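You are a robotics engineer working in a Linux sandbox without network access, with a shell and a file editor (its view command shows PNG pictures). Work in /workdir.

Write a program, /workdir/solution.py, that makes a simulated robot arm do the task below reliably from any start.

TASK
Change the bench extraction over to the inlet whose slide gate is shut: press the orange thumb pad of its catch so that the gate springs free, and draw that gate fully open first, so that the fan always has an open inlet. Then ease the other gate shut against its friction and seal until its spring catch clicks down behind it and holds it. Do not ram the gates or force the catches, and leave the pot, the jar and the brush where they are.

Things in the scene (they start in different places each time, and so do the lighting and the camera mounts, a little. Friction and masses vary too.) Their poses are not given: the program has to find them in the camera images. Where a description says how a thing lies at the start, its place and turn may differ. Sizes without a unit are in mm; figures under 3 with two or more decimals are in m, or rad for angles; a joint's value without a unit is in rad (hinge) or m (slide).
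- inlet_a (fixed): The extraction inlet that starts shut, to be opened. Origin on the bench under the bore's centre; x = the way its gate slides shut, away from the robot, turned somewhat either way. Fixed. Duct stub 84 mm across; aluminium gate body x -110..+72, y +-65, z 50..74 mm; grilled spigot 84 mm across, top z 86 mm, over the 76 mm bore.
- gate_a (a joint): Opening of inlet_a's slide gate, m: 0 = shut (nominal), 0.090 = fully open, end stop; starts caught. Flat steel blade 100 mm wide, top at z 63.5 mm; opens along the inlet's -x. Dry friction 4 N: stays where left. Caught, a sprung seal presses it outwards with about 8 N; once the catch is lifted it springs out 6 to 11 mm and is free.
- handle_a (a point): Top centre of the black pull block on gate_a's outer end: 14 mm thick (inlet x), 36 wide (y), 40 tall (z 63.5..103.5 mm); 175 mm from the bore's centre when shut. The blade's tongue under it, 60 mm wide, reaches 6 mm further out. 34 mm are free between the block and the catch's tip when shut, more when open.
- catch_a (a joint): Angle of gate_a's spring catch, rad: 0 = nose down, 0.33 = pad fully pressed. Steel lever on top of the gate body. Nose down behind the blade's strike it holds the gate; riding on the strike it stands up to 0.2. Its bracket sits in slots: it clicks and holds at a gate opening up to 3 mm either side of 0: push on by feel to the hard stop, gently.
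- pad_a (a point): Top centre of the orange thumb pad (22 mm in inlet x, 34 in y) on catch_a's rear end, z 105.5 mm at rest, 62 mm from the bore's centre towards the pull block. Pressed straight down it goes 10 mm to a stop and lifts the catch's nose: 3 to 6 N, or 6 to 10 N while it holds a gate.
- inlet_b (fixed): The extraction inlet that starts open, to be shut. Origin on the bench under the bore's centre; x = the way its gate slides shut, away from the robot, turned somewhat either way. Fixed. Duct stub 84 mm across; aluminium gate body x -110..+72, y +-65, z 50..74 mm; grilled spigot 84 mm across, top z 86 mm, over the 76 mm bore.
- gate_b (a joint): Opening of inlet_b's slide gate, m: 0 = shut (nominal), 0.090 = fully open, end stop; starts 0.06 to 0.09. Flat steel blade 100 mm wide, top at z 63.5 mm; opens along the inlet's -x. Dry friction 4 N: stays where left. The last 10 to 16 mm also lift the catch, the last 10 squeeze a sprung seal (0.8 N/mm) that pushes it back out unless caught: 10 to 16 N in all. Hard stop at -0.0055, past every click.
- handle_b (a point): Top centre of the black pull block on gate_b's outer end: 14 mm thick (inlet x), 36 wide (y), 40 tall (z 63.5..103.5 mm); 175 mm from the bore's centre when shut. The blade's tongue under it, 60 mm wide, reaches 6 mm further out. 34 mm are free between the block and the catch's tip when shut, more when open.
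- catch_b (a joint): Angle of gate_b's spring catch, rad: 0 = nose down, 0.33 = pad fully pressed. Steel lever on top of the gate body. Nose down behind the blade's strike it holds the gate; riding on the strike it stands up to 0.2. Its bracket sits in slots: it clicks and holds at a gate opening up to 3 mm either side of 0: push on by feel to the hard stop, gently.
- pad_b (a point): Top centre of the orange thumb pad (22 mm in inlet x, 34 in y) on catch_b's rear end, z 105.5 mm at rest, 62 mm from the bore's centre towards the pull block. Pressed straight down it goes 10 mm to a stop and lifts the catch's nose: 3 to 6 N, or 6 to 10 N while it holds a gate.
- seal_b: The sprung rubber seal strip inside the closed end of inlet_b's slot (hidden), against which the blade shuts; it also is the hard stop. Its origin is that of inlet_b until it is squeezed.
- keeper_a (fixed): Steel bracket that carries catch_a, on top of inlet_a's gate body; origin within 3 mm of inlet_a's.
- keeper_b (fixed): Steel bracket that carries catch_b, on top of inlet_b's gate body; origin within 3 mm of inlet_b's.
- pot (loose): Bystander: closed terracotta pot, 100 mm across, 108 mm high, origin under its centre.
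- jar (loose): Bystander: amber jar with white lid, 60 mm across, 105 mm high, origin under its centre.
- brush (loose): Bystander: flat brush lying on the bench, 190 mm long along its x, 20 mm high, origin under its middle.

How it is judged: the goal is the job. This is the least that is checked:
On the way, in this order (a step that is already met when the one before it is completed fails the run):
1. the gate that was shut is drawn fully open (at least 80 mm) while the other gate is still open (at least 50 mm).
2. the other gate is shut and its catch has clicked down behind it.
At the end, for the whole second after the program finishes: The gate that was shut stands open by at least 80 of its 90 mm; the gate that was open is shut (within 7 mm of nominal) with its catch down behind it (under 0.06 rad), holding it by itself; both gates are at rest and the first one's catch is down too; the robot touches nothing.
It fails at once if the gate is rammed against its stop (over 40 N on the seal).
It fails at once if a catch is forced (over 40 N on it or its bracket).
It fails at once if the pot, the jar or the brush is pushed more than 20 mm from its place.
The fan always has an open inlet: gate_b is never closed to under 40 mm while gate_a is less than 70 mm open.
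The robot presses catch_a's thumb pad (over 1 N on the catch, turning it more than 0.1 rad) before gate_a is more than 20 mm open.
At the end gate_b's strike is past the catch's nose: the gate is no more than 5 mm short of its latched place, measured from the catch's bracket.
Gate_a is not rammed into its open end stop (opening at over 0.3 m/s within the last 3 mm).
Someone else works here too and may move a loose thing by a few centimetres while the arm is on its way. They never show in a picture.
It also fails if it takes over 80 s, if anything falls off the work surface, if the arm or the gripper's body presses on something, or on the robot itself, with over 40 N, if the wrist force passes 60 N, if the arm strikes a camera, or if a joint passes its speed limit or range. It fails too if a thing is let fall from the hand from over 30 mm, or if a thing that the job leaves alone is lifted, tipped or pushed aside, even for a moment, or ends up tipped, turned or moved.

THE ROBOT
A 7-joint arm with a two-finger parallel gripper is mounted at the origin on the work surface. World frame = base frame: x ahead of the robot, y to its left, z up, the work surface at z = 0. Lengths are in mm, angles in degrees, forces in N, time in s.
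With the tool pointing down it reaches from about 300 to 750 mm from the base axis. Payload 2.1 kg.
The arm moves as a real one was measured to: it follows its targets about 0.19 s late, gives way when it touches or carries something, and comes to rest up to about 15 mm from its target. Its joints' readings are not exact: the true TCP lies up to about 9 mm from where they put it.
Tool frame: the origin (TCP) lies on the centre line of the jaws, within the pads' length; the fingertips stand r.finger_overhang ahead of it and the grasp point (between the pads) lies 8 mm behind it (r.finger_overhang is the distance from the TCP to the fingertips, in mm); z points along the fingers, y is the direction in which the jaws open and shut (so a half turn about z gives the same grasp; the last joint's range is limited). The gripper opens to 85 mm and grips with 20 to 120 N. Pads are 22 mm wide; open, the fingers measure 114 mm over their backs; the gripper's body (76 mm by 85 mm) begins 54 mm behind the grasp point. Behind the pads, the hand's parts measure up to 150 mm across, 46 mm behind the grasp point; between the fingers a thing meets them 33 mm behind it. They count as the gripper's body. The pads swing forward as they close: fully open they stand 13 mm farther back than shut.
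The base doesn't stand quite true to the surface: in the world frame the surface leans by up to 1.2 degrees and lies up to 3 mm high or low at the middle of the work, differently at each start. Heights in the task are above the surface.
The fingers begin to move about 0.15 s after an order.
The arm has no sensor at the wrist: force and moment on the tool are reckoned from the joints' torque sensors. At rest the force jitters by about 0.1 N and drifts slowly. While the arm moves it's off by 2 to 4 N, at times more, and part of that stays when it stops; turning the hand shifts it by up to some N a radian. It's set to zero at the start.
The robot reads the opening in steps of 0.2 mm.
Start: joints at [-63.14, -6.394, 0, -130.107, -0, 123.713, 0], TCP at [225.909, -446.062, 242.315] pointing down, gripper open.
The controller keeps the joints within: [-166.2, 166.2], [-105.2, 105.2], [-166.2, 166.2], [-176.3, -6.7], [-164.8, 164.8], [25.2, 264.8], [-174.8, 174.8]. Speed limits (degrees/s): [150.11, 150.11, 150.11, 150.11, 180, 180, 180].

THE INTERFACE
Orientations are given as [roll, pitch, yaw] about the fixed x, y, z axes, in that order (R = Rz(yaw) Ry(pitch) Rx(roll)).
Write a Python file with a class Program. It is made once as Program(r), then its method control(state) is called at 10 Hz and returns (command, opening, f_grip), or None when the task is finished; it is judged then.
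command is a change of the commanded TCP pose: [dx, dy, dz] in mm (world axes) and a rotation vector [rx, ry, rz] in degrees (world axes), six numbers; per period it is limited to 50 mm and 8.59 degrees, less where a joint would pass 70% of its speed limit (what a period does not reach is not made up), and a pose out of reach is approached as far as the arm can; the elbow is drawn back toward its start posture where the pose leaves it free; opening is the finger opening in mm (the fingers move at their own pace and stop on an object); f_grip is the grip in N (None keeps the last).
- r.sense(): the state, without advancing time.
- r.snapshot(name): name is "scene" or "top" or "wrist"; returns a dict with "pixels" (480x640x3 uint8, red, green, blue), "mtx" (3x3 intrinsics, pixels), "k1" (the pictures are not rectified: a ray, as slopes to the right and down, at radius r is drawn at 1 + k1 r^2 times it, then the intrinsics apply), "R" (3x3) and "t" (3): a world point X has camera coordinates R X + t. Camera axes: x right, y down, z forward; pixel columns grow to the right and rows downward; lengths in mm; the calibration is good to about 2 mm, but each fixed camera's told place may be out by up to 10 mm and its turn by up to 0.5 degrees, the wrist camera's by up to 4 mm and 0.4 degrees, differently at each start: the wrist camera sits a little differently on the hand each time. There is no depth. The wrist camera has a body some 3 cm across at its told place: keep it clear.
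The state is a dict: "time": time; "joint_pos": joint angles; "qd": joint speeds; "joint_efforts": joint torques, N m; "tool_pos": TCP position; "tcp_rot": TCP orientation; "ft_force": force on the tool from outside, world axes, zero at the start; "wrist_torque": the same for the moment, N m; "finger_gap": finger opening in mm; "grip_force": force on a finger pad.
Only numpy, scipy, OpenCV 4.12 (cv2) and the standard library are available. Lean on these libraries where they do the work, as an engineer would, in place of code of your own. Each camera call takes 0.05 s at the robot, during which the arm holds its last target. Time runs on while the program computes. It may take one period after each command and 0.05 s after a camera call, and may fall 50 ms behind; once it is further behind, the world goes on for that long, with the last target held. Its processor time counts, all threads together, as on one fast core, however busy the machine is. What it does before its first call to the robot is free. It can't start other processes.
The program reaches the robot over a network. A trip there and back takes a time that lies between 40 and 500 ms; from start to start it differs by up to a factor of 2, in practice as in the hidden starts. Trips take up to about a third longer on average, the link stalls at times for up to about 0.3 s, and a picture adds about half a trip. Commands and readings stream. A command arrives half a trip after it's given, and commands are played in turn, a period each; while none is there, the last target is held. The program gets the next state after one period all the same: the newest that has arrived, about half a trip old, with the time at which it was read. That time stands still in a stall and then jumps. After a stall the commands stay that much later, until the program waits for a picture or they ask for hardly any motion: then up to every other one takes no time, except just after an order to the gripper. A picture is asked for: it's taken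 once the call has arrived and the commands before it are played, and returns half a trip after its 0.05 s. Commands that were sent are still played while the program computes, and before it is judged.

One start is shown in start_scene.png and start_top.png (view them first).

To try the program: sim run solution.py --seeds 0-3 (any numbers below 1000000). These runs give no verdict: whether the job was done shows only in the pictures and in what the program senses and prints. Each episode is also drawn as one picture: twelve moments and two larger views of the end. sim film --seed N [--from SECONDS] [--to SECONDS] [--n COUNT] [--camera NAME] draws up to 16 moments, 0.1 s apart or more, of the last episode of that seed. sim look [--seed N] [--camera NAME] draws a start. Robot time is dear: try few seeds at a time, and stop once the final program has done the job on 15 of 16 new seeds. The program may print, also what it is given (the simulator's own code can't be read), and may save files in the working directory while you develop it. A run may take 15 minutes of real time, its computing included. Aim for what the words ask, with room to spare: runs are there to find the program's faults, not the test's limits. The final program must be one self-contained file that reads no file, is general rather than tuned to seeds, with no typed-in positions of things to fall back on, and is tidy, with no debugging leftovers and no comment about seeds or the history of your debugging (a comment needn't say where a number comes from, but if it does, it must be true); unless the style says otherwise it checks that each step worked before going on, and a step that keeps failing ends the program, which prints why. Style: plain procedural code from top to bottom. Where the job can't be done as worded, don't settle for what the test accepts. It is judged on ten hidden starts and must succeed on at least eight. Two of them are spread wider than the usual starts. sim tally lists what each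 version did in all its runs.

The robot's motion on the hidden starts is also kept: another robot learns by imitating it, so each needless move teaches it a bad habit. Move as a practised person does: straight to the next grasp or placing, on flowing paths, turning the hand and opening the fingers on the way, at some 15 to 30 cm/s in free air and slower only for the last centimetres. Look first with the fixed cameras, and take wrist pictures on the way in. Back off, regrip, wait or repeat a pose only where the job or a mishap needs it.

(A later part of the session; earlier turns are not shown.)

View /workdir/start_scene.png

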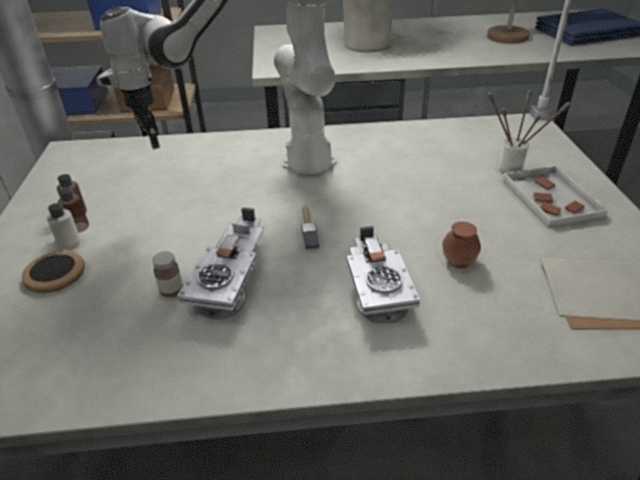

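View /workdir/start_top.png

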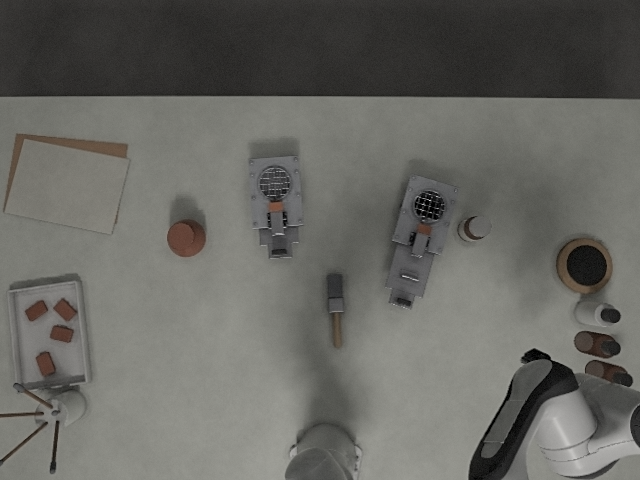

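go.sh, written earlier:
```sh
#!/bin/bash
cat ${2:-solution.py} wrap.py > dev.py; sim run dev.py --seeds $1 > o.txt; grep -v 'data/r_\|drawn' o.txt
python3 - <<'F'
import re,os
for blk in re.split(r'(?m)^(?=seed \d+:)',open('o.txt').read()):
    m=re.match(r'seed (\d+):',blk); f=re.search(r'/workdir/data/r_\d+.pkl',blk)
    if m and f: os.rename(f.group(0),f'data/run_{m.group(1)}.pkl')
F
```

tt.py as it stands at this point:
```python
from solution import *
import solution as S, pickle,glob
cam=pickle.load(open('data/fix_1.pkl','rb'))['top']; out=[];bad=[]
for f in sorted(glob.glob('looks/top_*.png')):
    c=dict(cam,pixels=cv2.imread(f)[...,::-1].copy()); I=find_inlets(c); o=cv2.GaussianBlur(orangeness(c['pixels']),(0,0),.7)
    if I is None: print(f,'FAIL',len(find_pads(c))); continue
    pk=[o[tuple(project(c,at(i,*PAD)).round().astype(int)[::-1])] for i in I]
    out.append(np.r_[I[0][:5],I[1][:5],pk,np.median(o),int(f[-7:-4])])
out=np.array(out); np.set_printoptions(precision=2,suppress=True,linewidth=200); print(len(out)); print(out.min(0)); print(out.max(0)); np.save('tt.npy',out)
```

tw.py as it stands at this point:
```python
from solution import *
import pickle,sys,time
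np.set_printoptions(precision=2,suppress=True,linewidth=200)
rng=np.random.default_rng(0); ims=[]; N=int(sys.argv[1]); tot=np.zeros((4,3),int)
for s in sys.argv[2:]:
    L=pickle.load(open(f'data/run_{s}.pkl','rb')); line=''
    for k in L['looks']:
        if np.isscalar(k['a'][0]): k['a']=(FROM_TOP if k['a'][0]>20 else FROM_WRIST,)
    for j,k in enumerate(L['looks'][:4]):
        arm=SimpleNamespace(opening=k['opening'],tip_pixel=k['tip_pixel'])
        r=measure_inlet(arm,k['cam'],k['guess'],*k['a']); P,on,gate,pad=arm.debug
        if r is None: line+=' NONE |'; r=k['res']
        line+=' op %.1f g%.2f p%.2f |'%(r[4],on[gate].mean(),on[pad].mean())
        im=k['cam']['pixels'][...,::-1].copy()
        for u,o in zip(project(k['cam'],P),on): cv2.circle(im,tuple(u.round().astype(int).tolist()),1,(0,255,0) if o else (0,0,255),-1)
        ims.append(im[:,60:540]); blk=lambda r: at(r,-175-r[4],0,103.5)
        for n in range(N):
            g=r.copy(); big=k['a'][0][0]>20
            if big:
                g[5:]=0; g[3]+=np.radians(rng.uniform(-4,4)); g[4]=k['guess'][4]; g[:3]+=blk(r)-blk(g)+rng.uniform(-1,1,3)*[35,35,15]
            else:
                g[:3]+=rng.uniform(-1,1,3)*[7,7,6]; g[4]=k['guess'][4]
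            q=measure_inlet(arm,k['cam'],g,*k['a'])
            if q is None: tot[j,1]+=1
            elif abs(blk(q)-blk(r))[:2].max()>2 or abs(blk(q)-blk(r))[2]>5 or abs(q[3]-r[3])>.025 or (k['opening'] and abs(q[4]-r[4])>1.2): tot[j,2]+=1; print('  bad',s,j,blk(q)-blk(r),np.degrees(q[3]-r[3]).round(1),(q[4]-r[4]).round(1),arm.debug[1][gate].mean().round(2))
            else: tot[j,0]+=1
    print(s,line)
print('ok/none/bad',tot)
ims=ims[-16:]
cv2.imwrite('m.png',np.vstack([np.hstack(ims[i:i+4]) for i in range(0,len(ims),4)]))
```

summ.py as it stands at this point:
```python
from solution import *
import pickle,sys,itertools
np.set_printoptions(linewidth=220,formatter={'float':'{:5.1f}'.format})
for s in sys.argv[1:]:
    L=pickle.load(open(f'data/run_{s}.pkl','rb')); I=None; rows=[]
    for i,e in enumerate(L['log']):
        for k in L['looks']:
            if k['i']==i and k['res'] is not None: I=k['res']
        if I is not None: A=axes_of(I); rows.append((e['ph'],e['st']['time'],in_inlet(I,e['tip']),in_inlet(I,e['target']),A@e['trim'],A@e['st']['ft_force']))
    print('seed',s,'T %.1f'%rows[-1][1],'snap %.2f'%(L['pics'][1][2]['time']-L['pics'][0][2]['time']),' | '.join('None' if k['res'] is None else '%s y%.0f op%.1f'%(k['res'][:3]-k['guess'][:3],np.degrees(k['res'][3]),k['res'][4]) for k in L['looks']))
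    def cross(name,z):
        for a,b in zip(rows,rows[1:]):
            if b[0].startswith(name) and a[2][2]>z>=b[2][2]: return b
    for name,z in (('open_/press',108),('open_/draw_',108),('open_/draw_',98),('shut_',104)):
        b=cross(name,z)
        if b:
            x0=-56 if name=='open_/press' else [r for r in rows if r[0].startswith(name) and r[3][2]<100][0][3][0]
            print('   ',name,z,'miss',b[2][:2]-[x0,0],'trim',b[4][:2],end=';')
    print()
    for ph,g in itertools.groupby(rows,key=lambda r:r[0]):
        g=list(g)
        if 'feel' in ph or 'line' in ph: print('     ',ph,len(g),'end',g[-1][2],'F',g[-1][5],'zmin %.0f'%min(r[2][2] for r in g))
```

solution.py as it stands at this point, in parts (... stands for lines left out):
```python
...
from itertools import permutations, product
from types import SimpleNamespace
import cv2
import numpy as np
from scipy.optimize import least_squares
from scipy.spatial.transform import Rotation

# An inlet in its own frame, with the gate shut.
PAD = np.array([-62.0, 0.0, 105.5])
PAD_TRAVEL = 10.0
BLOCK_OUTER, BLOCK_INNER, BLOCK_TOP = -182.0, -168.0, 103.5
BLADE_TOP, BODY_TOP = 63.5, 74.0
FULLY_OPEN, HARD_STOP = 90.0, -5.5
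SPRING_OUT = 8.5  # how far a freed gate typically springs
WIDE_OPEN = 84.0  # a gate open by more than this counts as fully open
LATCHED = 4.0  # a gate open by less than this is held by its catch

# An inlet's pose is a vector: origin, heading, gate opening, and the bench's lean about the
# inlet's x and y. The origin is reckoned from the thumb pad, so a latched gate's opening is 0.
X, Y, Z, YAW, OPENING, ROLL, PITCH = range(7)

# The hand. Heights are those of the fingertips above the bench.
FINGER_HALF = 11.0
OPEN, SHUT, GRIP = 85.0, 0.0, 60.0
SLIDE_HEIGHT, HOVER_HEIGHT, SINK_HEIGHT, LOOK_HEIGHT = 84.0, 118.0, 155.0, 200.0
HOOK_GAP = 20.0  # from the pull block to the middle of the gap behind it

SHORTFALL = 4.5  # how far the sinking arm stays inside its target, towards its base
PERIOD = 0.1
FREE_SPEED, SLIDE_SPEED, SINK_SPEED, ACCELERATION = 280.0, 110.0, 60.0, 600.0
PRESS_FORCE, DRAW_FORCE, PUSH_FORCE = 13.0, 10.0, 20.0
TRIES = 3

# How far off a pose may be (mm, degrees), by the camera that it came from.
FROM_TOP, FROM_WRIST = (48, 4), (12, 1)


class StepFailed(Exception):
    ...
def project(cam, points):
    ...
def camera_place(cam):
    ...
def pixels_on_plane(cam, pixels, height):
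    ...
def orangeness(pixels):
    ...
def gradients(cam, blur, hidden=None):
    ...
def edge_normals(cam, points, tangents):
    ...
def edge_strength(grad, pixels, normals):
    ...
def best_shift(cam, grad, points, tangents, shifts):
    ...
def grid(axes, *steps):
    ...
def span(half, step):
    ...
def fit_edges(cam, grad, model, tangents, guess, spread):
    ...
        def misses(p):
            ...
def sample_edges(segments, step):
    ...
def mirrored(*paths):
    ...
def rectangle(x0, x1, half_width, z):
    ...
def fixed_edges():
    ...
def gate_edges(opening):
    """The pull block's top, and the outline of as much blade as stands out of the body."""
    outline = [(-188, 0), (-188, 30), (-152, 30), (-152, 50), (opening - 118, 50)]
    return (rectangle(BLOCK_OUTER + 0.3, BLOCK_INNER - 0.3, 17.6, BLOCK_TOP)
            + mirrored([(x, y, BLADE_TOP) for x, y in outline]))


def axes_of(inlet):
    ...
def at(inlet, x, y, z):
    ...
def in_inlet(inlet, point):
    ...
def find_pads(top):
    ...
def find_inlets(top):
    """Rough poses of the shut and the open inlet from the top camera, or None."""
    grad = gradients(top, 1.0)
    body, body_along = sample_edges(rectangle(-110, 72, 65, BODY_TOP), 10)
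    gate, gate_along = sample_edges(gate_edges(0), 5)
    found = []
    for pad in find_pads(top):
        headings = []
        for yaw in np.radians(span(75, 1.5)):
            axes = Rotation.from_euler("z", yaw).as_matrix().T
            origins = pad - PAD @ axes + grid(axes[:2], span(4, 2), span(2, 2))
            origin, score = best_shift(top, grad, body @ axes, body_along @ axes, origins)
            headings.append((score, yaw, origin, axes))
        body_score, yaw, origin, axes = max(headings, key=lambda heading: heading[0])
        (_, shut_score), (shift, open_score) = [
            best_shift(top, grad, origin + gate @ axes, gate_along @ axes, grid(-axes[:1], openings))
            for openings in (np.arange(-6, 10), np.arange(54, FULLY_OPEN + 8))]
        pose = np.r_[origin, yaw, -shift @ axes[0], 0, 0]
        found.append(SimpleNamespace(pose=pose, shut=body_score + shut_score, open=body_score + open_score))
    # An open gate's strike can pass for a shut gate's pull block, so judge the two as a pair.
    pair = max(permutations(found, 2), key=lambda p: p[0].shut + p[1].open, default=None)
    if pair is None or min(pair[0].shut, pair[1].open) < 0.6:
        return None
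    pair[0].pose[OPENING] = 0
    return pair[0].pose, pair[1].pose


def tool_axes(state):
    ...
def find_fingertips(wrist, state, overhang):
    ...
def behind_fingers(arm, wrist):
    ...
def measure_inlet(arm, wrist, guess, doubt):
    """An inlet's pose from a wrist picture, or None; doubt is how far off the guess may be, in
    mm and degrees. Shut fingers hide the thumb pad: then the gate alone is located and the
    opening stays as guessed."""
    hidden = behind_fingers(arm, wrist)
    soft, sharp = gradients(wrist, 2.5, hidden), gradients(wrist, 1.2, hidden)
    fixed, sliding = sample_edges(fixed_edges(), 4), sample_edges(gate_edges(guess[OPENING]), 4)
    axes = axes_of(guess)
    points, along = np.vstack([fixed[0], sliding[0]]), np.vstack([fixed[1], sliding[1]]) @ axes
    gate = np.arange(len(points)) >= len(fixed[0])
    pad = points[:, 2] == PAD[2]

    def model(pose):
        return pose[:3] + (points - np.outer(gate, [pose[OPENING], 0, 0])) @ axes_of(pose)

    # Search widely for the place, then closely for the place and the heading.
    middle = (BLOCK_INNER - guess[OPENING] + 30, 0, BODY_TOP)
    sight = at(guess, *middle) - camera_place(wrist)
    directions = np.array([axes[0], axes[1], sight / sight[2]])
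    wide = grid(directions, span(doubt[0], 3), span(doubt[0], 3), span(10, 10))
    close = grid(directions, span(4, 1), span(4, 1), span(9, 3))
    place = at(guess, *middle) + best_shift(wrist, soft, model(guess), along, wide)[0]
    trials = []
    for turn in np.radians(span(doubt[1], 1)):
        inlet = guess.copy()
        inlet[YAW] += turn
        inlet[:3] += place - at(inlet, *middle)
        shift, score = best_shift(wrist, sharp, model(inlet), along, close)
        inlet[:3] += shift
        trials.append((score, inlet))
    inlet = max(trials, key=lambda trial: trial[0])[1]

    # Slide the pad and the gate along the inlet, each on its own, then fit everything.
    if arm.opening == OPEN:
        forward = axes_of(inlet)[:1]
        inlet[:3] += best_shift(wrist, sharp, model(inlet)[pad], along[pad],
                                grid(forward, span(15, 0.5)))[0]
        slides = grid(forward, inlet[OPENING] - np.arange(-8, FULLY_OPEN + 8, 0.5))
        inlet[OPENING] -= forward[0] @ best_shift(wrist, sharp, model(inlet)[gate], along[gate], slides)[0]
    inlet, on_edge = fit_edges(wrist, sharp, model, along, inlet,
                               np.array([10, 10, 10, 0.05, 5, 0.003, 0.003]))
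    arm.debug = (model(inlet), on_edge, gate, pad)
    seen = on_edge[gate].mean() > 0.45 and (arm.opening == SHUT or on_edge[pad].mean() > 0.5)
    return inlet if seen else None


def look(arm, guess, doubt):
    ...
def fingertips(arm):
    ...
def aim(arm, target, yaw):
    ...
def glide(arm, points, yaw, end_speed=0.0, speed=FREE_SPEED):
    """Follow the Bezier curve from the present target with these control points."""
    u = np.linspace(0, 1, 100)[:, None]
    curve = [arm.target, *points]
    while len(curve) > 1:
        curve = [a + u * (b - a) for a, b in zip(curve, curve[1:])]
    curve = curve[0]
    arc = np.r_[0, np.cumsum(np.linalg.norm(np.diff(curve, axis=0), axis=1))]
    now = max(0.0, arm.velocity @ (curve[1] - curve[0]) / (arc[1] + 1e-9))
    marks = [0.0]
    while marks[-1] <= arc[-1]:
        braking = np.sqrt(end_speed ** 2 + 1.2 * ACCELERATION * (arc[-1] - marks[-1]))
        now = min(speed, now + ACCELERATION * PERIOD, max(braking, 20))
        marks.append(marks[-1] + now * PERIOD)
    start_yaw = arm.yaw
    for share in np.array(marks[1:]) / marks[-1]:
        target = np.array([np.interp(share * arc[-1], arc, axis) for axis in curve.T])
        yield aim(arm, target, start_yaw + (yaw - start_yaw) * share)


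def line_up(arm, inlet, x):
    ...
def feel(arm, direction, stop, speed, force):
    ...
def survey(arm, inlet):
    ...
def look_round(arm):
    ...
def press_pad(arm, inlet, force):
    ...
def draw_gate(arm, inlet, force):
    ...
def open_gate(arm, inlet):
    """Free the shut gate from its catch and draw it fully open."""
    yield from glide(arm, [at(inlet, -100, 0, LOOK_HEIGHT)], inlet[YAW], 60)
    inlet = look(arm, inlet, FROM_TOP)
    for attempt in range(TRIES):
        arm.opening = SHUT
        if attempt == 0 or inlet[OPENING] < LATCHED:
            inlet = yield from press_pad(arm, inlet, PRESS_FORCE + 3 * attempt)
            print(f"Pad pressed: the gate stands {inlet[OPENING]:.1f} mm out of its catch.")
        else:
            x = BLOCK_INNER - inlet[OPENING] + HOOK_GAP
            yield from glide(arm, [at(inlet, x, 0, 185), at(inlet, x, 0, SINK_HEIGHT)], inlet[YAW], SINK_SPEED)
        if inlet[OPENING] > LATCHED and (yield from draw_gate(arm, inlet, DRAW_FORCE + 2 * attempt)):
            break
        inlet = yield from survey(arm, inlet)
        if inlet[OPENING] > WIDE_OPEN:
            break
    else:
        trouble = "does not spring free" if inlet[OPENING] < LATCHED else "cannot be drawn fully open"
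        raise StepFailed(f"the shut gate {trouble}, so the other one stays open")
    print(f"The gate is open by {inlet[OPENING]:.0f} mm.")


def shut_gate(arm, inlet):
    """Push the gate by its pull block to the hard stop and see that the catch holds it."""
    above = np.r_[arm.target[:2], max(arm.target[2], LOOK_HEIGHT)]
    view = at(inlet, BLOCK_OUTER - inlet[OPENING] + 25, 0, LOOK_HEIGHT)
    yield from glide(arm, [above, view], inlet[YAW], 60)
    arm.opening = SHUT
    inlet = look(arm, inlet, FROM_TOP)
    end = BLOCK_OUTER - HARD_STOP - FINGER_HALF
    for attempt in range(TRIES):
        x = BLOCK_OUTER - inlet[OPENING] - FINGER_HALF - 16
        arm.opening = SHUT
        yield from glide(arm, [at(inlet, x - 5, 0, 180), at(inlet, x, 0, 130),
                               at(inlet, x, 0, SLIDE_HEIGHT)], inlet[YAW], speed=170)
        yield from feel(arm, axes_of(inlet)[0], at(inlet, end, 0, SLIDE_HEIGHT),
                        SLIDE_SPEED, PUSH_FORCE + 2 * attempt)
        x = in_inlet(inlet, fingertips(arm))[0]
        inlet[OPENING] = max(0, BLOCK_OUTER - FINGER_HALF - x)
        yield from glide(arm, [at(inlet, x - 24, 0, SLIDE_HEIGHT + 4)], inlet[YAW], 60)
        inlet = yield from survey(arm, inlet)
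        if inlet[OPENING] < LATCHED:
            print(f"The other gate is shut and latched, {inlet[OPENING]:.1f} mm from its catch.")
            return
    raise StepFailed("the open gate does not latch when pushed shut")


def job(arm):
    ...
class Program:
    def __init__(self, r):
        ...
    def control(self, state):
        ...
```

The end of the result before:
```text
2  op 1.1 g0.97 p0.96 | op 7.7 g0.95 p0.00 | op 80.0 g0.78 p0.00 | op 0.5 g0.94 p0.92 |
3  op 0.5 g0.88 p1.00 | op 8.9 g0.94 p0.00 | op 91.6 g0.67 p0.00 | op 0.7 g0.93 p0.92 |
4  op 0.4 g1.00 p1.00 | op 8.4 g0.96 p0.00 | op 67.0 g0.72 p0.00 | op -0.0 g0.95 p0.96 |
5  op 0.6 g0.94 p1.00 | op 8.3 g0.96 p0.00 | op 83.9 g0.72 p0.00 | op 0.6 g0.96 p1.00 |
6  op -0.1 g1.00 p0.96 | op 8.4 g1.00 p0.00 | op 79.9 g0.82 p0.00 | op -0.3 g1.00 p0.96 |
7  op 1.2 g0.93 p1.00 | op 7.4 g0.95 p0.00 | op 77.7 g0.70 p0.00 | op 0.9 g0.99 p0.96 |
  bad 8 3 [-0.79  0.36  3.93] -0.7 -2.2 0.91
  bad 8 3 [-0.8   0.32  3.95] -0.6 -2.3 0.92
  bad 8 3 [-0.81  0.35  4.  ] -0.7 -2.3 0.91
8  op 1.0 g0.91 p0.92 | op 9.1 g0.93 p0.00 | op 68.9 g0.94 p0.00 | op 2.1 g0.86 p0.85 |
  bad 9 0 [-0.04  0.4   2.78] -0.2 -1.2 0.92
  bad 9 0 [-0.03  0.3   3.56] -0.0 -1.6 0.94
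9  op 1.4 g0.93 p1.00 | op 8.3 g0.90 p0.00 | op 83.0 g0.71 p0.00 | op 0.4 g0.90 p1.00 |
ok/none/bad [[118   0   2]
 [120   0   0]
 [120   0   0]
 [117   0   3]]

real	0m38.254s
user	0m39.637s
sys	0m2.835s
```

```bash
cd /workdir; python3 - <<'E'
s=open('solution.py').read()
def rep(a,b):
    global s
    assert s.count(a)>=1,a
    s=s.replace(a,b)
rep("    arm.debug = (model(inlet), on_edge, gate, pad)\n","")
rep("    pad = points[:, 2] == PAD[2]\n","    pad, tongue_and_block = points[:, 2] == PAD[2], points[:, 0] < SHOULDER\n")
rep("    seen = on_edge[gate].mean() > 0.45 and (","    seen = on_edge[tongue_and_block].mean() > 0.55 and (")
rep("(-152, 30), (-152, 50)","(SHOULDER, 30), (SHOULDER, 50)")
rep("BLADE_TOP, BODY_TOP = 63.5, 74.0\n","BLADE_TOP, BODY_TOP = 63.5, 74.0\nSHOULDER = -152.0  # where the blade narrows to its tongue\n")
rep("    now = max(0.0, arm.velocity @ (curve[1]","    if yaw != arm.yaw:\n        speed = min(speed, max(20, TURN_SPEED * arc[-1] / abs(yaw - arm.yaw)))\n    now = max(0.0, arm.velocity @ (curve[1]")
rep("PRESS_FORCE, DRAW","TURN_SPEED = 1.25\nPRESS_FORCE, DRAW")
rep('''    yield from glide(arm, [above, view], inlet[YAW], 60)
    arm.opening = SHUT
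''','''    arm.opening = SHUT
    yield from glide(arm, [above, view], inlet[YAW], 60)
''')
rep("inlet[OPENING] + 25, 0","inlet[OPENING] + 30, 0")
rep("X, Y, Z, YAW, OPENING, ROLL, PITCH = range(7)","YAW, OPENING, ROLL, PITCH = 3, 4, 5, 6")
open('solution.py','w').write(s)
E
cat > tt3.py <<'E'
from solution import *
import pickle,glob
cam=pickle.load(open('data/fix_1.pkl','rb'))['top']; R=[]
for f in sorted(glob.glob('looks/top_*.png')):
    A,B=find_inlets(dict(cam,pixels=cv2.imread(f)[...,::-1].copy()))
    p=at(B,-209-B[4],0,0); h=at(A,-265,0,0)
    d=min(np.linalg.norm(at(B,x,0,0)-h) for x in np.linspace(-209-B[4],-100,20))
    R.append((d,np.linalg.norm(p),np.linalg.norm(at(A,-56,0,0)),abs(np.degrees(A[3]-B[3])),np.degrees(A[3]),int(f[-7:-4])))
R=np.array(R); np.set_printoptions(precision=0,suppress=True)
for c in range(5): o=np.argsort(R[:,c]); print(c,R[o[:3]][:,[c,5]].ravel(),R[o[-3:]][:,[c,5]].ravel())
E
python3 tt3.py; cat solution.py | sed -n '/^def look(/,$p'; awk 'length>105{print FILENAME": "FNR": "length}' solution.py
```

```text
0 [129. 189. 130. 187. 167. 237.] [532. 210. 546. 119. 581. 100.]
1 [360. 204. 365. 221. 370. 108.] [519. 106. 548. 228. 562. 160.]
2 [544. 162. 545. 210. 550. 170.] [704. 250. 704. 100. 723. 216.]
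3 [  0. 150.   0. 156.   0. 144.] [ 45. 249.  51. 218.  53. 138.]
4 [-34. 249. -33. 183. -33. 239.] [ 29. 189.  30. 247.  32. 138.]
def look(arm, guess, doubt):
    for _ in range(TRIES):
        inlet = measure_inlet(arm, arm.robot.snapshot("wrist"), guess, doubt)
        if inlet is not None:
            arm.state = arm.robot.sense()
            return inlet
    raise StepFailed("the wrist camera cannot make out the gate")


# ---------------------------------------------------------------- moving

def fingertips(arm):
    return arm.state["tool_pos"] + arm.tip_offset @ tool_axes(arm.state)


def aim(arm, target, yaw):
    """One period's command towards a target for the fingertips."""
    outward = np.r_[target[:2], 0] / np.linalg.norm(target[:2])
    tips = Rotation.from_euler("xyz", [np.pi, 0, yaw]).apply(arm.tip_offset)
    tcp = target + SHORTFALL * outward + arm.trim - tips
    command = np.r_[tcp - arm.tcp, 0, 0, np.degrees(yaw - arm.yaw)]
    arm.velocity = (target - arm.target) / PERIOD
    arm.target, arm.tcp, arm.yaw = target, tcp, yaw
    return command, arm.opening, GRIP


def glide(arm, points, yaw, end_speed=0.0, speed=FREE_SPEED):
    """Follow the Bezier curve from the present target with these control points."""
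    u = np.linspace(0, 1, 100)[:, None]
    curve = [arm.target, *points]
    while len(curve) > 1:
        curve = [a + u * (b - a) for a, b in zip(curve, curve[1:])]
    curve = curve[0]
    arc = np.r_[0, np.cumsum(np.linalg.norm(np.diff(curve, axis=0), axis=1))]
    if yaw != arm.yaw:
        speed = min(speed, max(20, TURN_SPEED * arc[-1] / abs(yaw - arm.yaw)))
    now = max(0.0, arm.velocity @ (curve[1] - curve[0]) / (arc[1] + 1e-9))
    marks = [0.0]
    while marks[-1] <= arc[-1]:
        braking = np.sqrt(end_speed ** 2 + 1.2 * ACCELERATION * (arc[-1] - marks[-1]))
        now = min(speed, now + ACCELERATION * PERIOD, max(braking, 20))
        marks.append(marks[-1] + now * PERIOD)
    start_yaw = arm.yaw
    for share in np.array(marks[1:]) / marks[-1]:
        target = np.array([np.interp(share * arc[-1], arc, axis) for axis in curve.T])
        yield aim(arm, target, start_yaw + (yaw - start_yaw) * share)


def line_up(arm, inlet, x):
    """Sink to just above the inlet's top parts, at x on its centre line, and trim out any
    sideways error. Returns whether the fingertips are lined up to go further down."""
    start = height = in_inlet(inlet, arm.target)[2]
    for _ in range(35):
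        tips = in_inlet(inlet, fingertips(arm))
        miss = tips[:2] - [x, 0]
        if tips[2] < start - 5:  # only now has the lagging arm reached the upright stretch
            if height == HOVER_HEIGHT and all(abs(miss) < [5.5, 8]):
                return True
            arm.trim = arm.trim - 0.15 * np.where(abs(miss) > 3, miss, 0) @ axes_of(inlet)[:2]
        height = max(HOVER_HEIGHT, height - SINK_SPEED * PERIOD)
        yield aim(arm, at(inlet, x, 0, height), arm.yaw)
    return False


def feel(arm, direction, stop, speed, force):
    """Move on in a straight line, slowing down for a stop expected at that point, until it
    resists with the force. Returns whether that happened there. The arm is soft: under load its
    target runs some 2 mm per newton ahead of the fingertips."""
    unloaded, now = arm.state["ft_force"], max(0.0, arm.velocity @ direction)
    read_at = None
    for _ in range(100):
        load = (unloaded - arm.state["ft_force"]) @ direction
        to_go = (stop - fingertips(arm)) @ direction
        target_to_go = (stop - arm.target) @ direction
        if load > force and abs(to_go) < 12:
            return True
        if load > force + 5 or to_go < -15 or to_go - target_to_go > 2.5 * force + 0.5 * now + 15:
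            return False
        creep = np.clip(12 + 3 * (force - load), 20, 36)
        now = min(speed, now + 40, max(creep, np.sqrt(300 * max(0, target_to_go - 8))))
        link_stalled, read_at = arm.state["time"] == read_at, arm.state["time"]
        yield aim(arm, arm.target + direction * (0 if link_stalled else now * PERIOD), arm.yaw)
    return False


def survey(arm, inlet):
    """Rise with the fingers opening to where the pad and the pull block both show, and look."""
    x, y, _ = in_inlet(inlet, arm.target)
    if in_inlet(inlet, arm.target)[2] < HOVER_HEIGHT:
        yield from glide(arm, [at(inlet, x, y, HOVER_HEIGHT)], inlet[YAW], FREE_SPEED)
    arm.opening = OPEN
    wide = inlet[OPENING] > 25
    view = at(inlet, -170, 0, LOOK_HEIGHT + 60) if wide else at(inlet, -135, 0, LOOK_HEIGHT)
    yield from glide(arm, [at(inlet, x, y, LOOK_HEIGHT - 30), view], inlet[YAW])
    for _ in range(15):
        if np.linalg.norm(fingertips(arm) - view) < 35 and arm.state["finger_gap"] > OPEN - 25:
            break
        yield aim(arm, view, arm.yaw)
    return look(arm, inlet, FROM_WRIST)


# ---------------------------------------------------------------- the job

def look_round(arm):
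    """Find both inlets from above and the fingertips in the wrist camera, before moving."""
    for _ in range(TRIES):
        inlets = find_inlets(arm.robot.snapshot("top"))
        if inlets is not None:
            break
    else:
        raise StepFailed("the top camera does not show one shut and one open inlet")
    for _ in range(TRIES):
        wrist = arm.robot.snapshot("wrist")
        arm.state = arm.robot.sense()
        arm.tip_offset = find_fingertips(wrist, arm.state, arm.robot.finger_overhang)
        if arm.tip_offset is not None:
            break
    else:
        raise StepFailed("the wrist camera cannot make out the fingers")
    arm.target, arm.tcp = fingertips(arm), arm.state["tool_pos"]
    arm.yaw = np.radians(arm.state["tcp_rot"][2])
    arm.tip_pixel = project(wrist, arm.target - FINGER_HALF * tool_axes(arm.state)[0])
    return inlets


def press_pad(arm, inlet, force):
    """Press the thumb pad, move over the gap behind the pull block and see where the gate is."""
    x = PAD[0] + 6  # the pad tilts as it sinks: its far half gives the longer lever
    yield from glide(arm, [at(inlet, x, 0, 185), at(inlet, x, 0, SINK_HEIGHT)], inlet[YAW], SINK_SPEED)
    if (yield from line_up(arm, inlet, x)):
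        yield from feel(arm, -axes_of(inlet)[2], at(inlet, x, 0, PAD[2] - PAD_TRAVEL), SINK_SPEED, force)
    arm.trim = np.zeros(3)
    gap = at(inlet, BLOCK_INNER - SPRING_OUT + HOOK_GAP, 0, SINK_HEIGHT)
    yield from glide(arm, [at(inlet, x, 0, SINK_HEIGHT), at(inlet, x - 30, 0, SINK_HEIGHT), gap], inlet[YAW])
    seen = inlet.copy()
    seen[OPENING] = SPRING_OUT
    seen = look(arm, seen, FROM_WRIST)
    # The block is where it has just been seen; its opening is reckoned from the pad seen before.
    block = at(seen, BLOCK_INNER - seen[OPENING], 0, BLOCK_TOP)
    opening = BLOCK_INNER - in_inlet(inlet, block)[0]
    seen[:3] += (opening - seen[OPENING]) * axes_of(seen)[0]
    seen[OPENING] = opening
    return seen


def draw_gate(arm, inlet, force):
    """From above the gap, hook the fingertips behind the pull block and draw the gate out.
    Returns whether it was felt to reach its end stop."""
    x = BLOCK_INNER - inlet[OPENING] + HOOK_GAP
    if not (yield from line_up(arm, inlet, x)):
        return False
    yield from glide(arm, [at(inlet, x, 0, SLIDE_HEIGHT)], inlet[YAW], speed=80)
    stop = at(inlet, BLOCK_INNER - FULLY_OPEN + FINGER_HALF, 0, SLIDE_HEIGHT)
    stopped = yield from feel(arm, -axes_of(inlet)[0], stop, SLIDE_SPEED, force)
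    x = in_inlet(inlet, fingertips(arm))[0]
    inlet[OPENING] = BLOCK_INNER + FINGER_HALF - x
    arm.trim = np.zeros(3)
    yield from glide(arm, [at(inlet, x + 8, 0, SLIDE_HEIGHT)], inlet[YAW], 60)
    return stopped and inlet[OPENING] > WIDE_OPEN


def open_gate(arm, inlet):
    """Free the shut gate from its catch and draw it fully open."""
    yield from glide(arm, [at(inlet, -100, 0, LOOK_HEIGHT)], inlet[YAW], 60)
    inlet = look(arm, inlet, FROM_TOP)
    for attempt in range(TRIES):
        arm.opening = SHUT
        if attempt == 0 or inlet[OPENING] < LATCHED:
            inlet = yield from press_pad(arm, inlet, PRESS_FORCE + 3 * attempt)
            print(f"Pad pressed: the gate stands {inlet[OPENING]:.1f} mm out of its catch.")
        else:
            x = BLOCK_INNER - inlet[OPENING] + HOOK_GAP
            yield from glide(arm, [at(inlet, x, 0, 185), at(inlet, x, 0, SINK_HEIGHT)], inlet[YAW], SINK_SPEED)
        if inlet[OPENING] > LATCHED and (yield from draw_gate(arm, inlet, DRAW_FORCE + 2 * attempt)):
            break
        inlet = yield from survey(arm, inlet)
        if inlet[OPENING] > WIDE_OPEN:
            break
    else:
        trouble = "does not spring free" if inlet[OPENING] < LATCHED else "cannot be drawn fully open"
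        raise StepFailed(f"the shut gate {trouble}, so the other one stays open")
    print(f"The gate is open by {inlet[OPENING]:.0f} mm.")


def shut_gate(arm, inlet):
    """Push the gate by its pull block to the hard stop and see that the catch holds it."""
    above = np.r_[arm.target[:2], max(arm.target[2], LOOK_HEIGHT)]
    view = at(inlet, BLOCK_OUTER - inlet[OPENING] + 30, 0, LOOK_HEIGHT)
    arm.opening = SHUT
    yield from glide(arm, [above, view], inlet[YAW], 60)
    inlet = look(arm, inlet, FROM_TOP)
    end = BLOCK_OUTER - HARD_STOP - FINGER_HALF
    for attempt in range(TRIES):
        x = BLOCK_OUTER - inlet[OPENING] - FINGER_HALF - 16
        arm.opening = SHUT
        yield from glide(arm, [at(inlet, x - 5, 0, 180), at(inlet, x, 0, 130),
                               at(inlet, x, 0, SLIDE_HEIGHT)], inlet[YAW], speed=170)
        yield from feel(arm, axes_of(inlet)[0], at(inlet, end, 0, SLIDE_HEIGHT),
                        SLIDE_SPEED, PUSH_FORCE + 2 * attempt)
        x = in_inlet(inlet, fingertips(arm))[0]
        inlet[OPENING] = max(0, BLOCK_OUTER - FINGER_HALF - x)
        yield from glide(arm, [at(inlet, x - 24, 0, SLIDE_HEIGHT + 4)], inlet[YAW], 60)
        inlet = yield from survey(arm, inlet)
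        if inlet[OPENING] < LATCHED:
            print(f"The other gate is shut and latched, {inlet[OPENING]:.1f} mm from its catch.")
            return
    raise StepFailed("the open gate does not latch when pushed shut")


def job(arm):
    try:
        shut_inlet, open_inlet = look_round(arm)
        yield from open_gate(arm, shut_inlet)
        yield from shut_gate(arm, open_inlet)
    except StepFailed as reason:
        print(f"Stopped: {reason}.")


class Program:
    def __init__(self, r):
        self.arm = SimpleNamespace(robot=r, opening=OPEN, trim=np.zeros(3), velocity=np.zeros(3))
        self.steps = job(self.arm)

    def control(self, state):
        self.arm.state = state
        return next(self.steps, None)
solution.py: 222: 108
solution.py: 298: 107
solution.py: 438: 109
solution.py: 477: 111
```

```bash
cd /workdir; python3 - <<'E'
s=open('solution.py').read()
def rep(a,b):
    global s
    assert s.count(a)>=1,a
    s=s.replace(a,b)
rep("def line_up(",'''def swing_over(arm, inlet, x):
    """Curve down from a look until above x on the inlet's centre line, still sinking."""
    path = [at(inlet, x, 0, SINK_HEIGHT + 30), at(inlet, x, 0, SINK_HEIGHT)]
    yield from glide(arm, path, inlet[YAW], SINK_SPEED)


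def line_up(''')
rep('''    yield from glide(arm, [at(inlet, x, 0, 185), at(inlet, x, 0, SINK_HEIGHT)], inlet[YAW], SINK_SPEED)
    if (yield from line_up(arm, inlet, x)):
        yield from feel(arm, -axes_of(inlet)[2], at(inlet, x, 0, PAD[2] - PAD_TRAVEL), SINK_SPEED, force)
    arm.trim = np.zeros(3)
    gap = at(inlet, BLOCK_INNER - SPRING_OUT + HOOK_GAP, 0, SINK_HEIGHT)
    yield from glide(arm, [at(inlet, x, 0, SINK_HEIGHT), at(inlet, x - 30, 0, SINK_HEIGHT), gap], inlet[YAW])
''','''    yield from swing_over(arm, inlet, x)
    if (yield from line_up(arm, inlet, x)):
        stop = at(inlet, x, 0, PAD[2] - PAD_TRAVEL)
        yield from feel(arm, -axes_of(inlet)[2], stop, SINK_SPEED, force)
    arm.trim = np.zeros(3)
    gap = BLOCK_INNER - SPRING_OUT + HOOK_GAP
    yield from glide(arm, [at(inlet, via, 0, SINK_HEIGHT) for via in (x, x - 30, gap)], inlet[YAW])
''')
rep('''            x = BLOCK_INNER - inlet[OPENING] + HOOK_GAP
            yield from glide(arm, [at(inlet, x, 0, 185), at(inlet, x, 0, SINK_HEIGHT)], inlet[YAW], SINK_SPEED)
''','''            yield from swing_over(arm, inlet, BLOCK_INNER - inlet[OPENING] + HOOK_GAP)
''')
rep('''        found.append(SimpleNamespace(pose=pose, shut=body_score + shut_score, open=body_score + open_score))
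''','''        found.append(SimpleNamespace(pose=pose, shut=body_score + shut_score,
                                     open=body_score + open_score))
''')
rep('''        inlet[OPENING] -= forward[0] @ best_shift(wrist, sharp, model(inlet)[gate], along[gate], slides)[0]
''','''        slide, _ = best_shift(wrist, sharp, model(inlet)[gate], along[gate], slides)
        inlet[OPENING] -= forward[0] @ slide
''')
rep('''        if load > force + 5 or to_go < -15 or to_go - target_to_go > 2.5 * force + 0.5 * now + 15:
            return False
''','''        blocked = load > force + 5 or to_go - target_to_go > 2.5 * force + 0.5 * now + 15
        if blocked or to_go < -15:
            return False
''')
rep('''    x, y, _ = in_inlet(inlet, arm.target)
    if in_inlet(inlet, arm.target)[2] < HOVER_HEIGHT:''','''    x, y, z = in_inlet(inlet, arm.target)
    if z < HOVER_HEIGHT:''')
rep('''def look(arm, guess, doubt):
''','''def look(arm, guess, doubt):
    """Measure an inlet with the wrist camera."""
''')
rep("13.0, 10.0, 20.0","12.0, 10.0, 20.0")
rep('''        x = BLOCK_OUTER - inlet[OPENING] - FINGER_HALF - 16
''','''        x = BLOCK_OUTER - inlet[OPENING] - FINGER_HALF - RUN_UP
''')
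rep("HOOK_GAP = 20.0","RUN_UP = 16.0  # room left outside the pull block when coming down to push it\nHOOK_GAP = 20.0")
open('solution.py','w').write(s)
t=open('tw.py').read().replace("import pickle,sys,time","import pickle,sys,time,inspect\nexec(inspect.getsource(measure_inlet).replace('    seen = on','    arm.debug=(model(inlet),on_edge,tongue_and_block,pad)\\n    seen = on'))")
open('tw.py','w').write(t)
E
./go.sh 216,204,189,138; python3 summ.py 216 204 189 138; python3 tw.py 5 216 204 189 138
```

```text
seed 216: ran (21.9 s, 0.33 s of it while the program computed)
  peaks (forces smoothed over 0.04 s; joint_speed as a share of its limit): {'wrist_N': 24.49, 'joint_speed': 0.28}
  printed:
    Pad pressed: the gate stands 7.1 mm out of its catch.
    The gate is open by 91 mm.
    The other gate is shut and latched, 0.3 mm from its catch.
seed 204: ran (22.73 s, 0.28 s of it while the program computed)
  peaks (forces smoothed over 0.04 s; joint_speed as a share of its limit): {'wrist_N': 25.49, 'joint_speed': 0.29}
  printed:
    Pad pressed: the gate stands 11.3 mm out of its catch.
    The gate is open by 93 mm.
    The other gate is shut and latched, 0.9 mm from its catch.
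seed 189: ran (20.39 s, 0.27 s of it while the program computed)
  peaks (forces smoothed over 0.04 s; joint_speed as a share of its limit): {'wrist_N': 25.22, 'joint_speed': 0.25}
  printed:
    Pad pressed: the gate stands 12.9 mm out of its catch.
    The gate is open by 91 mm.
    The other gate is shut and latched, 1.3 mm from its catch.
seed 138: ran (22.09 s, 0.29 s of it while the program computed)
  peaks (forces smoothed over 0.04 s; joint_speed as a share of its limit): {'wrist_N': 25.37, 'joint_speed': 0.29}
  printed:
    Pad pressed: the gate stands 10.7 mm out of its catch.
    The gate is open by 91 mm.
    The other gate is shut and latched, 1.0 mm from its catch.
4 run
seed 216 T 20.1 snap 0.23 [  5.8 -13.4  -8.3] y1 op1.5 | [  1.5  -2.2  -2.9] y0 op9.0 | [  2.2  -8.8  -7.1] y-15 op77.2 | [ -2.3  -4.2   7.1] y-15 op0.3
    open_/press 108 miss [  2.3  -1.9] trim [  1.1   1.1];    open_/draw_ 108 miss [ -0.1  -2.3] trim [ -2.8   0.0];    open_/draw_ 98 miss [ -0.3  -2.4] trim [ -2.8   0.0];    shut_ 104 miss [-43.5  -0.3] trim [  0.0   0.0];
      open_/press/line_ 7 end [-57.9  -2.5 135.0] F [  0.7   2.5   0.2] zmin 135
      open_/press/feel 13 end [-50.5  -1.7  97.5] F [ -1.1  -0.2  12.6] zmin 97
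      open_/draw_/line_ 7 end [-153.7  -2.7 138.9] F [  1.3   2.6   1.1] zmin 139
      open_/draw_/feel 25 end [-250.4   2.3  77.2] F [ 10.3   3.0  -4.3] zmin 77
      shut_/feel 29 end [-189.4  -1.9  85.8] F [-19.6   1.2   8.5] zmin 82
seed 204 T 20.7 snap 0.30 [  0.5  -2.1  -1.2] y13 op1.5 | [ -2.3  -0.1   0.8] y13 op8.7 | [ -3.7  -5.0  -5.5] y-7 op66.1 | [ -2.5  -0.0   2.3] y-7 op0.9
    open_/press 108 miss [  1.8  -3.0] trim [  1.3   0.0];    open_/draw_ 108 miss [ -0.7  -2.7] trim [ -3.3  -0.0];    open_/draw_ 98 miss [ -1.1  -2.7] trim [ -3.3  -0.0];    shut_ 104 miss [-34.9   0.0] trim [  0.0   0.0];
      open_/press/line_ 7 end [-59.0  -1.7 135.2] F [  0.2   0.1   1.1] zmin 135
      open_/press/feel 12 end [-51.2  -3.0  98.3] F [  1.1  -1.2   5.2] zmin 98
      open_/draw_/line_ 7 end [-151.4  -2.2 140.5] F [  0.1  -1.7   0.5] zmin 141
      open_/draw_/feel 26 end [-247.7   1.0  78.0] F [  9.0  -0.0  -4.6] zmin 77
      shut_/feel 29 end [-188.8   0.2  85.0] F [-18.0  -0.4   8.2] zmin 83
seed 189 T 18.5 snap 0.30 [ -6.1 -10.0   1.0] y29 op0.5 | [ -1.6  -0.2   1.2] y28 op9.2 | [ -7.9 -13.9  -3.2] y-12 op63.2 | [  1.0   0.2   3.9] y-12 op1.3
    open_/press 108 miss [  2.4   0.3] trim [  0.5  -0.0];    open_/draw_ 108 miss [ -0.4  -1.8] trim [ -1.9   0.5];    open_/draw_ 98 miss [ -0.4  -1.2] trim [ -1.9   0.5];    shut_ 104 miss [-35.8   0.9] trim [  0.0   0.0];
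      open_/press/line_ 7 end [-57.4   1.2 137.6] F [  0.8  -1.4  -0.2] zmin 138
      open_/press/feel 12 end [-50.4   0.3  98.4] F [  0.3  -0.4   4.4] zmin 98
      open_/draw_/line_ 7 end [-154.3  -2.3 141.2] F [  0.2  -1.0   0.5] zmin 141
      open_/draw_/feel 26 end [-244.2  -1.3  80.6] F [ 10.1   0.8  -6.0] zmin 80
      shut_/feel 27 end [-190.9  -1.8  85.8] F [-20.7  -1.0   8.4] zmin 83
seed 138 T 20.1 snap 0.34 [  8.2 -10.2  -8.2] y31 op1.1 | [ -2.7   0.3  -2.5] y31 op9.8 | [ -6.4 -14.6  -7.3] y-20 op69.1 | [ -5.2   0.8   3.9] y-20 op1.0
    open_/press 108 miss [  0.6  -2.4] trim [  1.7   0.0];    open_/draw_ 108 miss [ -1.1  -2.8] trim [ -2.3  -0.0];    open_/draw_ 98 miss [ -1.3  -2.7] trim [ -2.3  -0.0];    shut_ 104 miss [-38.6  -0.7] trim [  0.0   0.0];
      open_/press/line_ 7 end [-59.0  -0.2 137.6] F [ -1.8   0.1   1.0] zmin 138
      open_/press/feel 14 end [-51.3  -2.4  95.7] F [ -4.2   0.3   8.7] zmin 96
      open_/draw_/line_ 7 end [-154.6  -1.9 140.3] F [ -2.0   0.2   1.1] zmin 140
      open_/draw_/feel 27 end [-246.9  -2.1  77.5] F [  7.5   0.4  -5.2] zmin 77
      shut_/feel 26 end [-192.2  -1.7  85.6] F [-22.0  -1.1   9.0] zmin 83
  bad 216 2 [-0.86  1.5   5.52] -0.4 -0.3 0.98
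  bad 216 2 [-1.58 -0.06  6.81] -0.3 -0.4 0.87
216  op 1.5 g0.98 p1.00 | op 9.0 g0.96 p0.00 | op 77.2 g0.87 p0.00 | op 0.3 g0.98 p1.00 |
204  op 1.5 g1.00 p1.00 | op 8.7 g1.00 p0.00 | op 66.1 g0.96 p0.00 | op 0.9 g0.98 p0.96 |
189  op 0.5 g0.83 p1.00 | op 9.2 g0.80 p0.00 | op 63.2 g0.89 p0.00 | op 1.3 g0.89 p0.96 |
138  op 1.1 g0.94 p0.92 | op 9.8 g0.96 p0.00 | op 69.1 g0.98 p0.00 | op 1.0 g0.96 p0.96 |
ok/none/bad [[20  0  0]
 [20  0  0]
 [18  0  2]
 [20  0  0]]
```

```bash
cd /workdir; cat solution.py - > f1.py <<'E'

_feel=feel; _n={}
def feel(arm,direction,stop,speed,force):
    kind='press' if direction[2]<-.5 else 'push' if direction[0]>0 else 'draw'
    _n[kind]=_n.get(kind,0)+1
    g=_feel(arm,direction,stop,speed,force)
    if _n[kind]>1: return (yield from g)
    for c in g:
        yield c
        if (stop-arm.target)@direction<{'press':12,'draw':25,'push':-8}[kind]: print('cut',kind); return False
E
sed 's/if _n\[kind\]>1:/if 0:/' f1.py > f2.py
./go.sh 20 f1.py; grep "drawn, pic" o.txt; python3 summ.py 20;  ./go.sh 21 f2.py
```

```text
seed 20: ran (32.3 s, 0.18 s of it while the program computed)
  peaks (forces smoothed over 0.04 s; joint_speed as a share of its limit): {'wrist_N': 27.85, 'joint_speed': 0.24}
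  printed:
    cut press
    Pad pressed: the gate stands 0.7 mm out of its catch.
    Pad pressed: the gate stands 9.9 mm out of its catch.
    cut draw
    The gate is open by 90 mm.
    cut push
    The other gate is shut and latched, -0.8 mm from its catch.
1 run
seed 20 drawn, picture: /workdir/pics/film_29_20.png
seed 20 T 30.4 snap 0.23 [ -0.0  -1.8   2.5] y3 op0.3 | [  8.4   1.7   0.9] y3 op8.3 | [  0.5  -1.1  -0.4] y3 op0.5 | [ -1.6   0.9   0.2] y3 op8.4 | [ -0.7  -1.3  -0.6] y3 op43.6 | [  5.5  -2.0  -0.5] y19 op83.7 | [  0.4  -1.7   3.1] y19 op4.2 | [  0.3  -0.2   0.3] y19 op-0.8
    open_/press 108 miss [  1.9  -0.3] trim [  0.0   0.0];    open_/draw_ 108 miss [  1.3   0.5] trim [ -1.3   0.5];    open_/draw_ 98 miss [  1.2   0.9] trim [ -1.3   0.5];    shut_ 104 miss [-53.1   0.3] trim [  0.0   0.0];
      open_/press/line_ 7 end [-57.1   2.4 137.2] F [ -3.0  -2.5   1.1] zmin 137
      open_/press/feel 3 end [-55.2   0.8 122.3] F [ -3.9  -2.7   2.0] zmin 122
      open_/press/line_ 7 end [-57.5   1.9 136.9] F [ -3.4  -2.5   1.1] zmin 137
      open_/press/feel/feel 12 end [-50.9   0.1  98.0] F [ -1.6  -1.4   5.7] zmin 98
      open_/draw_/line_ 7 end [-154.0  -1.4 138.7] F [ -3.3  -2.2   1.1] zmin 139
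      open_/draw_/feel 7 end [-168.6  -1.6  78.2] F [  0.9   0.9   2.3] zmin 78
      open_/draw_/line_ 7 end [-189.2  -0.1 139.3] F [ -3.1  -1.8   1.5] zmin 139
      open_/draw_/feel/feel 21 end [-247.2  -0.6  78.6] F [ 10.1  -0.3  -5.9] zmin 78
      shut_/feel 17 end [-203.7  -0.2  85.2] F [-12.8  -1.7   4.7] zmin 82
      shut_/feel/feel 24 end [-186.4  -2.5  86.0] F [-25.7  -2.2  11.3] zmin 82
seed 21: ran (16.89 s, 0.13 s of it while the program computed)
  peaks (forces smoothed over 0.04 s; joint_speed as a share of its limit): {'wrist_N': 3.01, 'joint_speed': 0.28}
  printed:
    cut press
    Pad pressed: the gate stands 2.3 mm out of its catch.
    cut press
    Pad pressed: the gate stands 2.3 mm out of its catch.
    cut press
    Pad pressed: the gate stands 2.4 mm out of its catch.
    Stopped: the shut gate does not spring free, so the other one stays open.
1 run
```

```bash
cd /workdir; python3 - <<'E'
s=open('solution.py').read()
def rep(a,b):
    global s
    assert s.count(a)==1,a
    s=s.replace(a,b)
rep('''        yield from feel(arm, axes_of(inlet)[0], at(inlet, end, 0, SLIDE_HEIGHT),
                        SLIDE_SPEED, PUSH_FORCE + 2 * attempt)
''','''        stop = at(inlet, BLOCK_OUTER - HARD_STOP - FINGER_HALF, 0, SLIDE_HEIGHT)
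        stopped = yield from feel(arm, axes_of(inlet)[0], stop, SLIDE_SPEED, PUSH_FORCE + 2 * attempt)
''')
rep("    end = BLOCK_OUTER - HARD_STOP - FINGER_HALF\n","")
rep("        if inlet[OPENING] < LATCHED:\n            print(f\"The other","        if stopped and inlet[OPENING] < LATCHED:\n            print(f\"The other")
open('solution.py','w').write(s)
E
cat > pl.py <<'E'
from solution import *
import pickle
im=np.full((900,1500,3),255,np.uint8)
for r,s in enumerate((189,138)):
    L=pickle.load(open(f'data/run_{s}.pkl','rb'))['log']; t=np.array([e['st']['time'] for e in L]); p=np.array([e['tip'] for e in L]); k=np.r_[True,np.diff(t)>.04]; t,p=t[k],p[k]
    v=np.linalg.norm(np.diff(p,axis=0),axis=1)/np.diff(t); y0=430+450*r
    for g in (0,100,200,300): cv2.line(im,(0,y0-g),(1000,y0-g),(200,200,200))
    cv2.polylines(im,[np.c_[(t[1:]+t[:-1])*24,y0-v].astype(np.int32)],False,(0,0,255),2)
    cv2.polylines(im,[np.c_[t*48,y0-p[:,2]].astype(np.int32)],False,(255,0,0),2)
    cv2.polylines(im,[np.c_[1250-p[:,1]*.55,y0+80-p[:,0]*.65].astype(np.int32)],False,(0,120,0),2)
cv2.imwrite('m.png',im)
E
python3 pl.py
```

View /workdir/m.png

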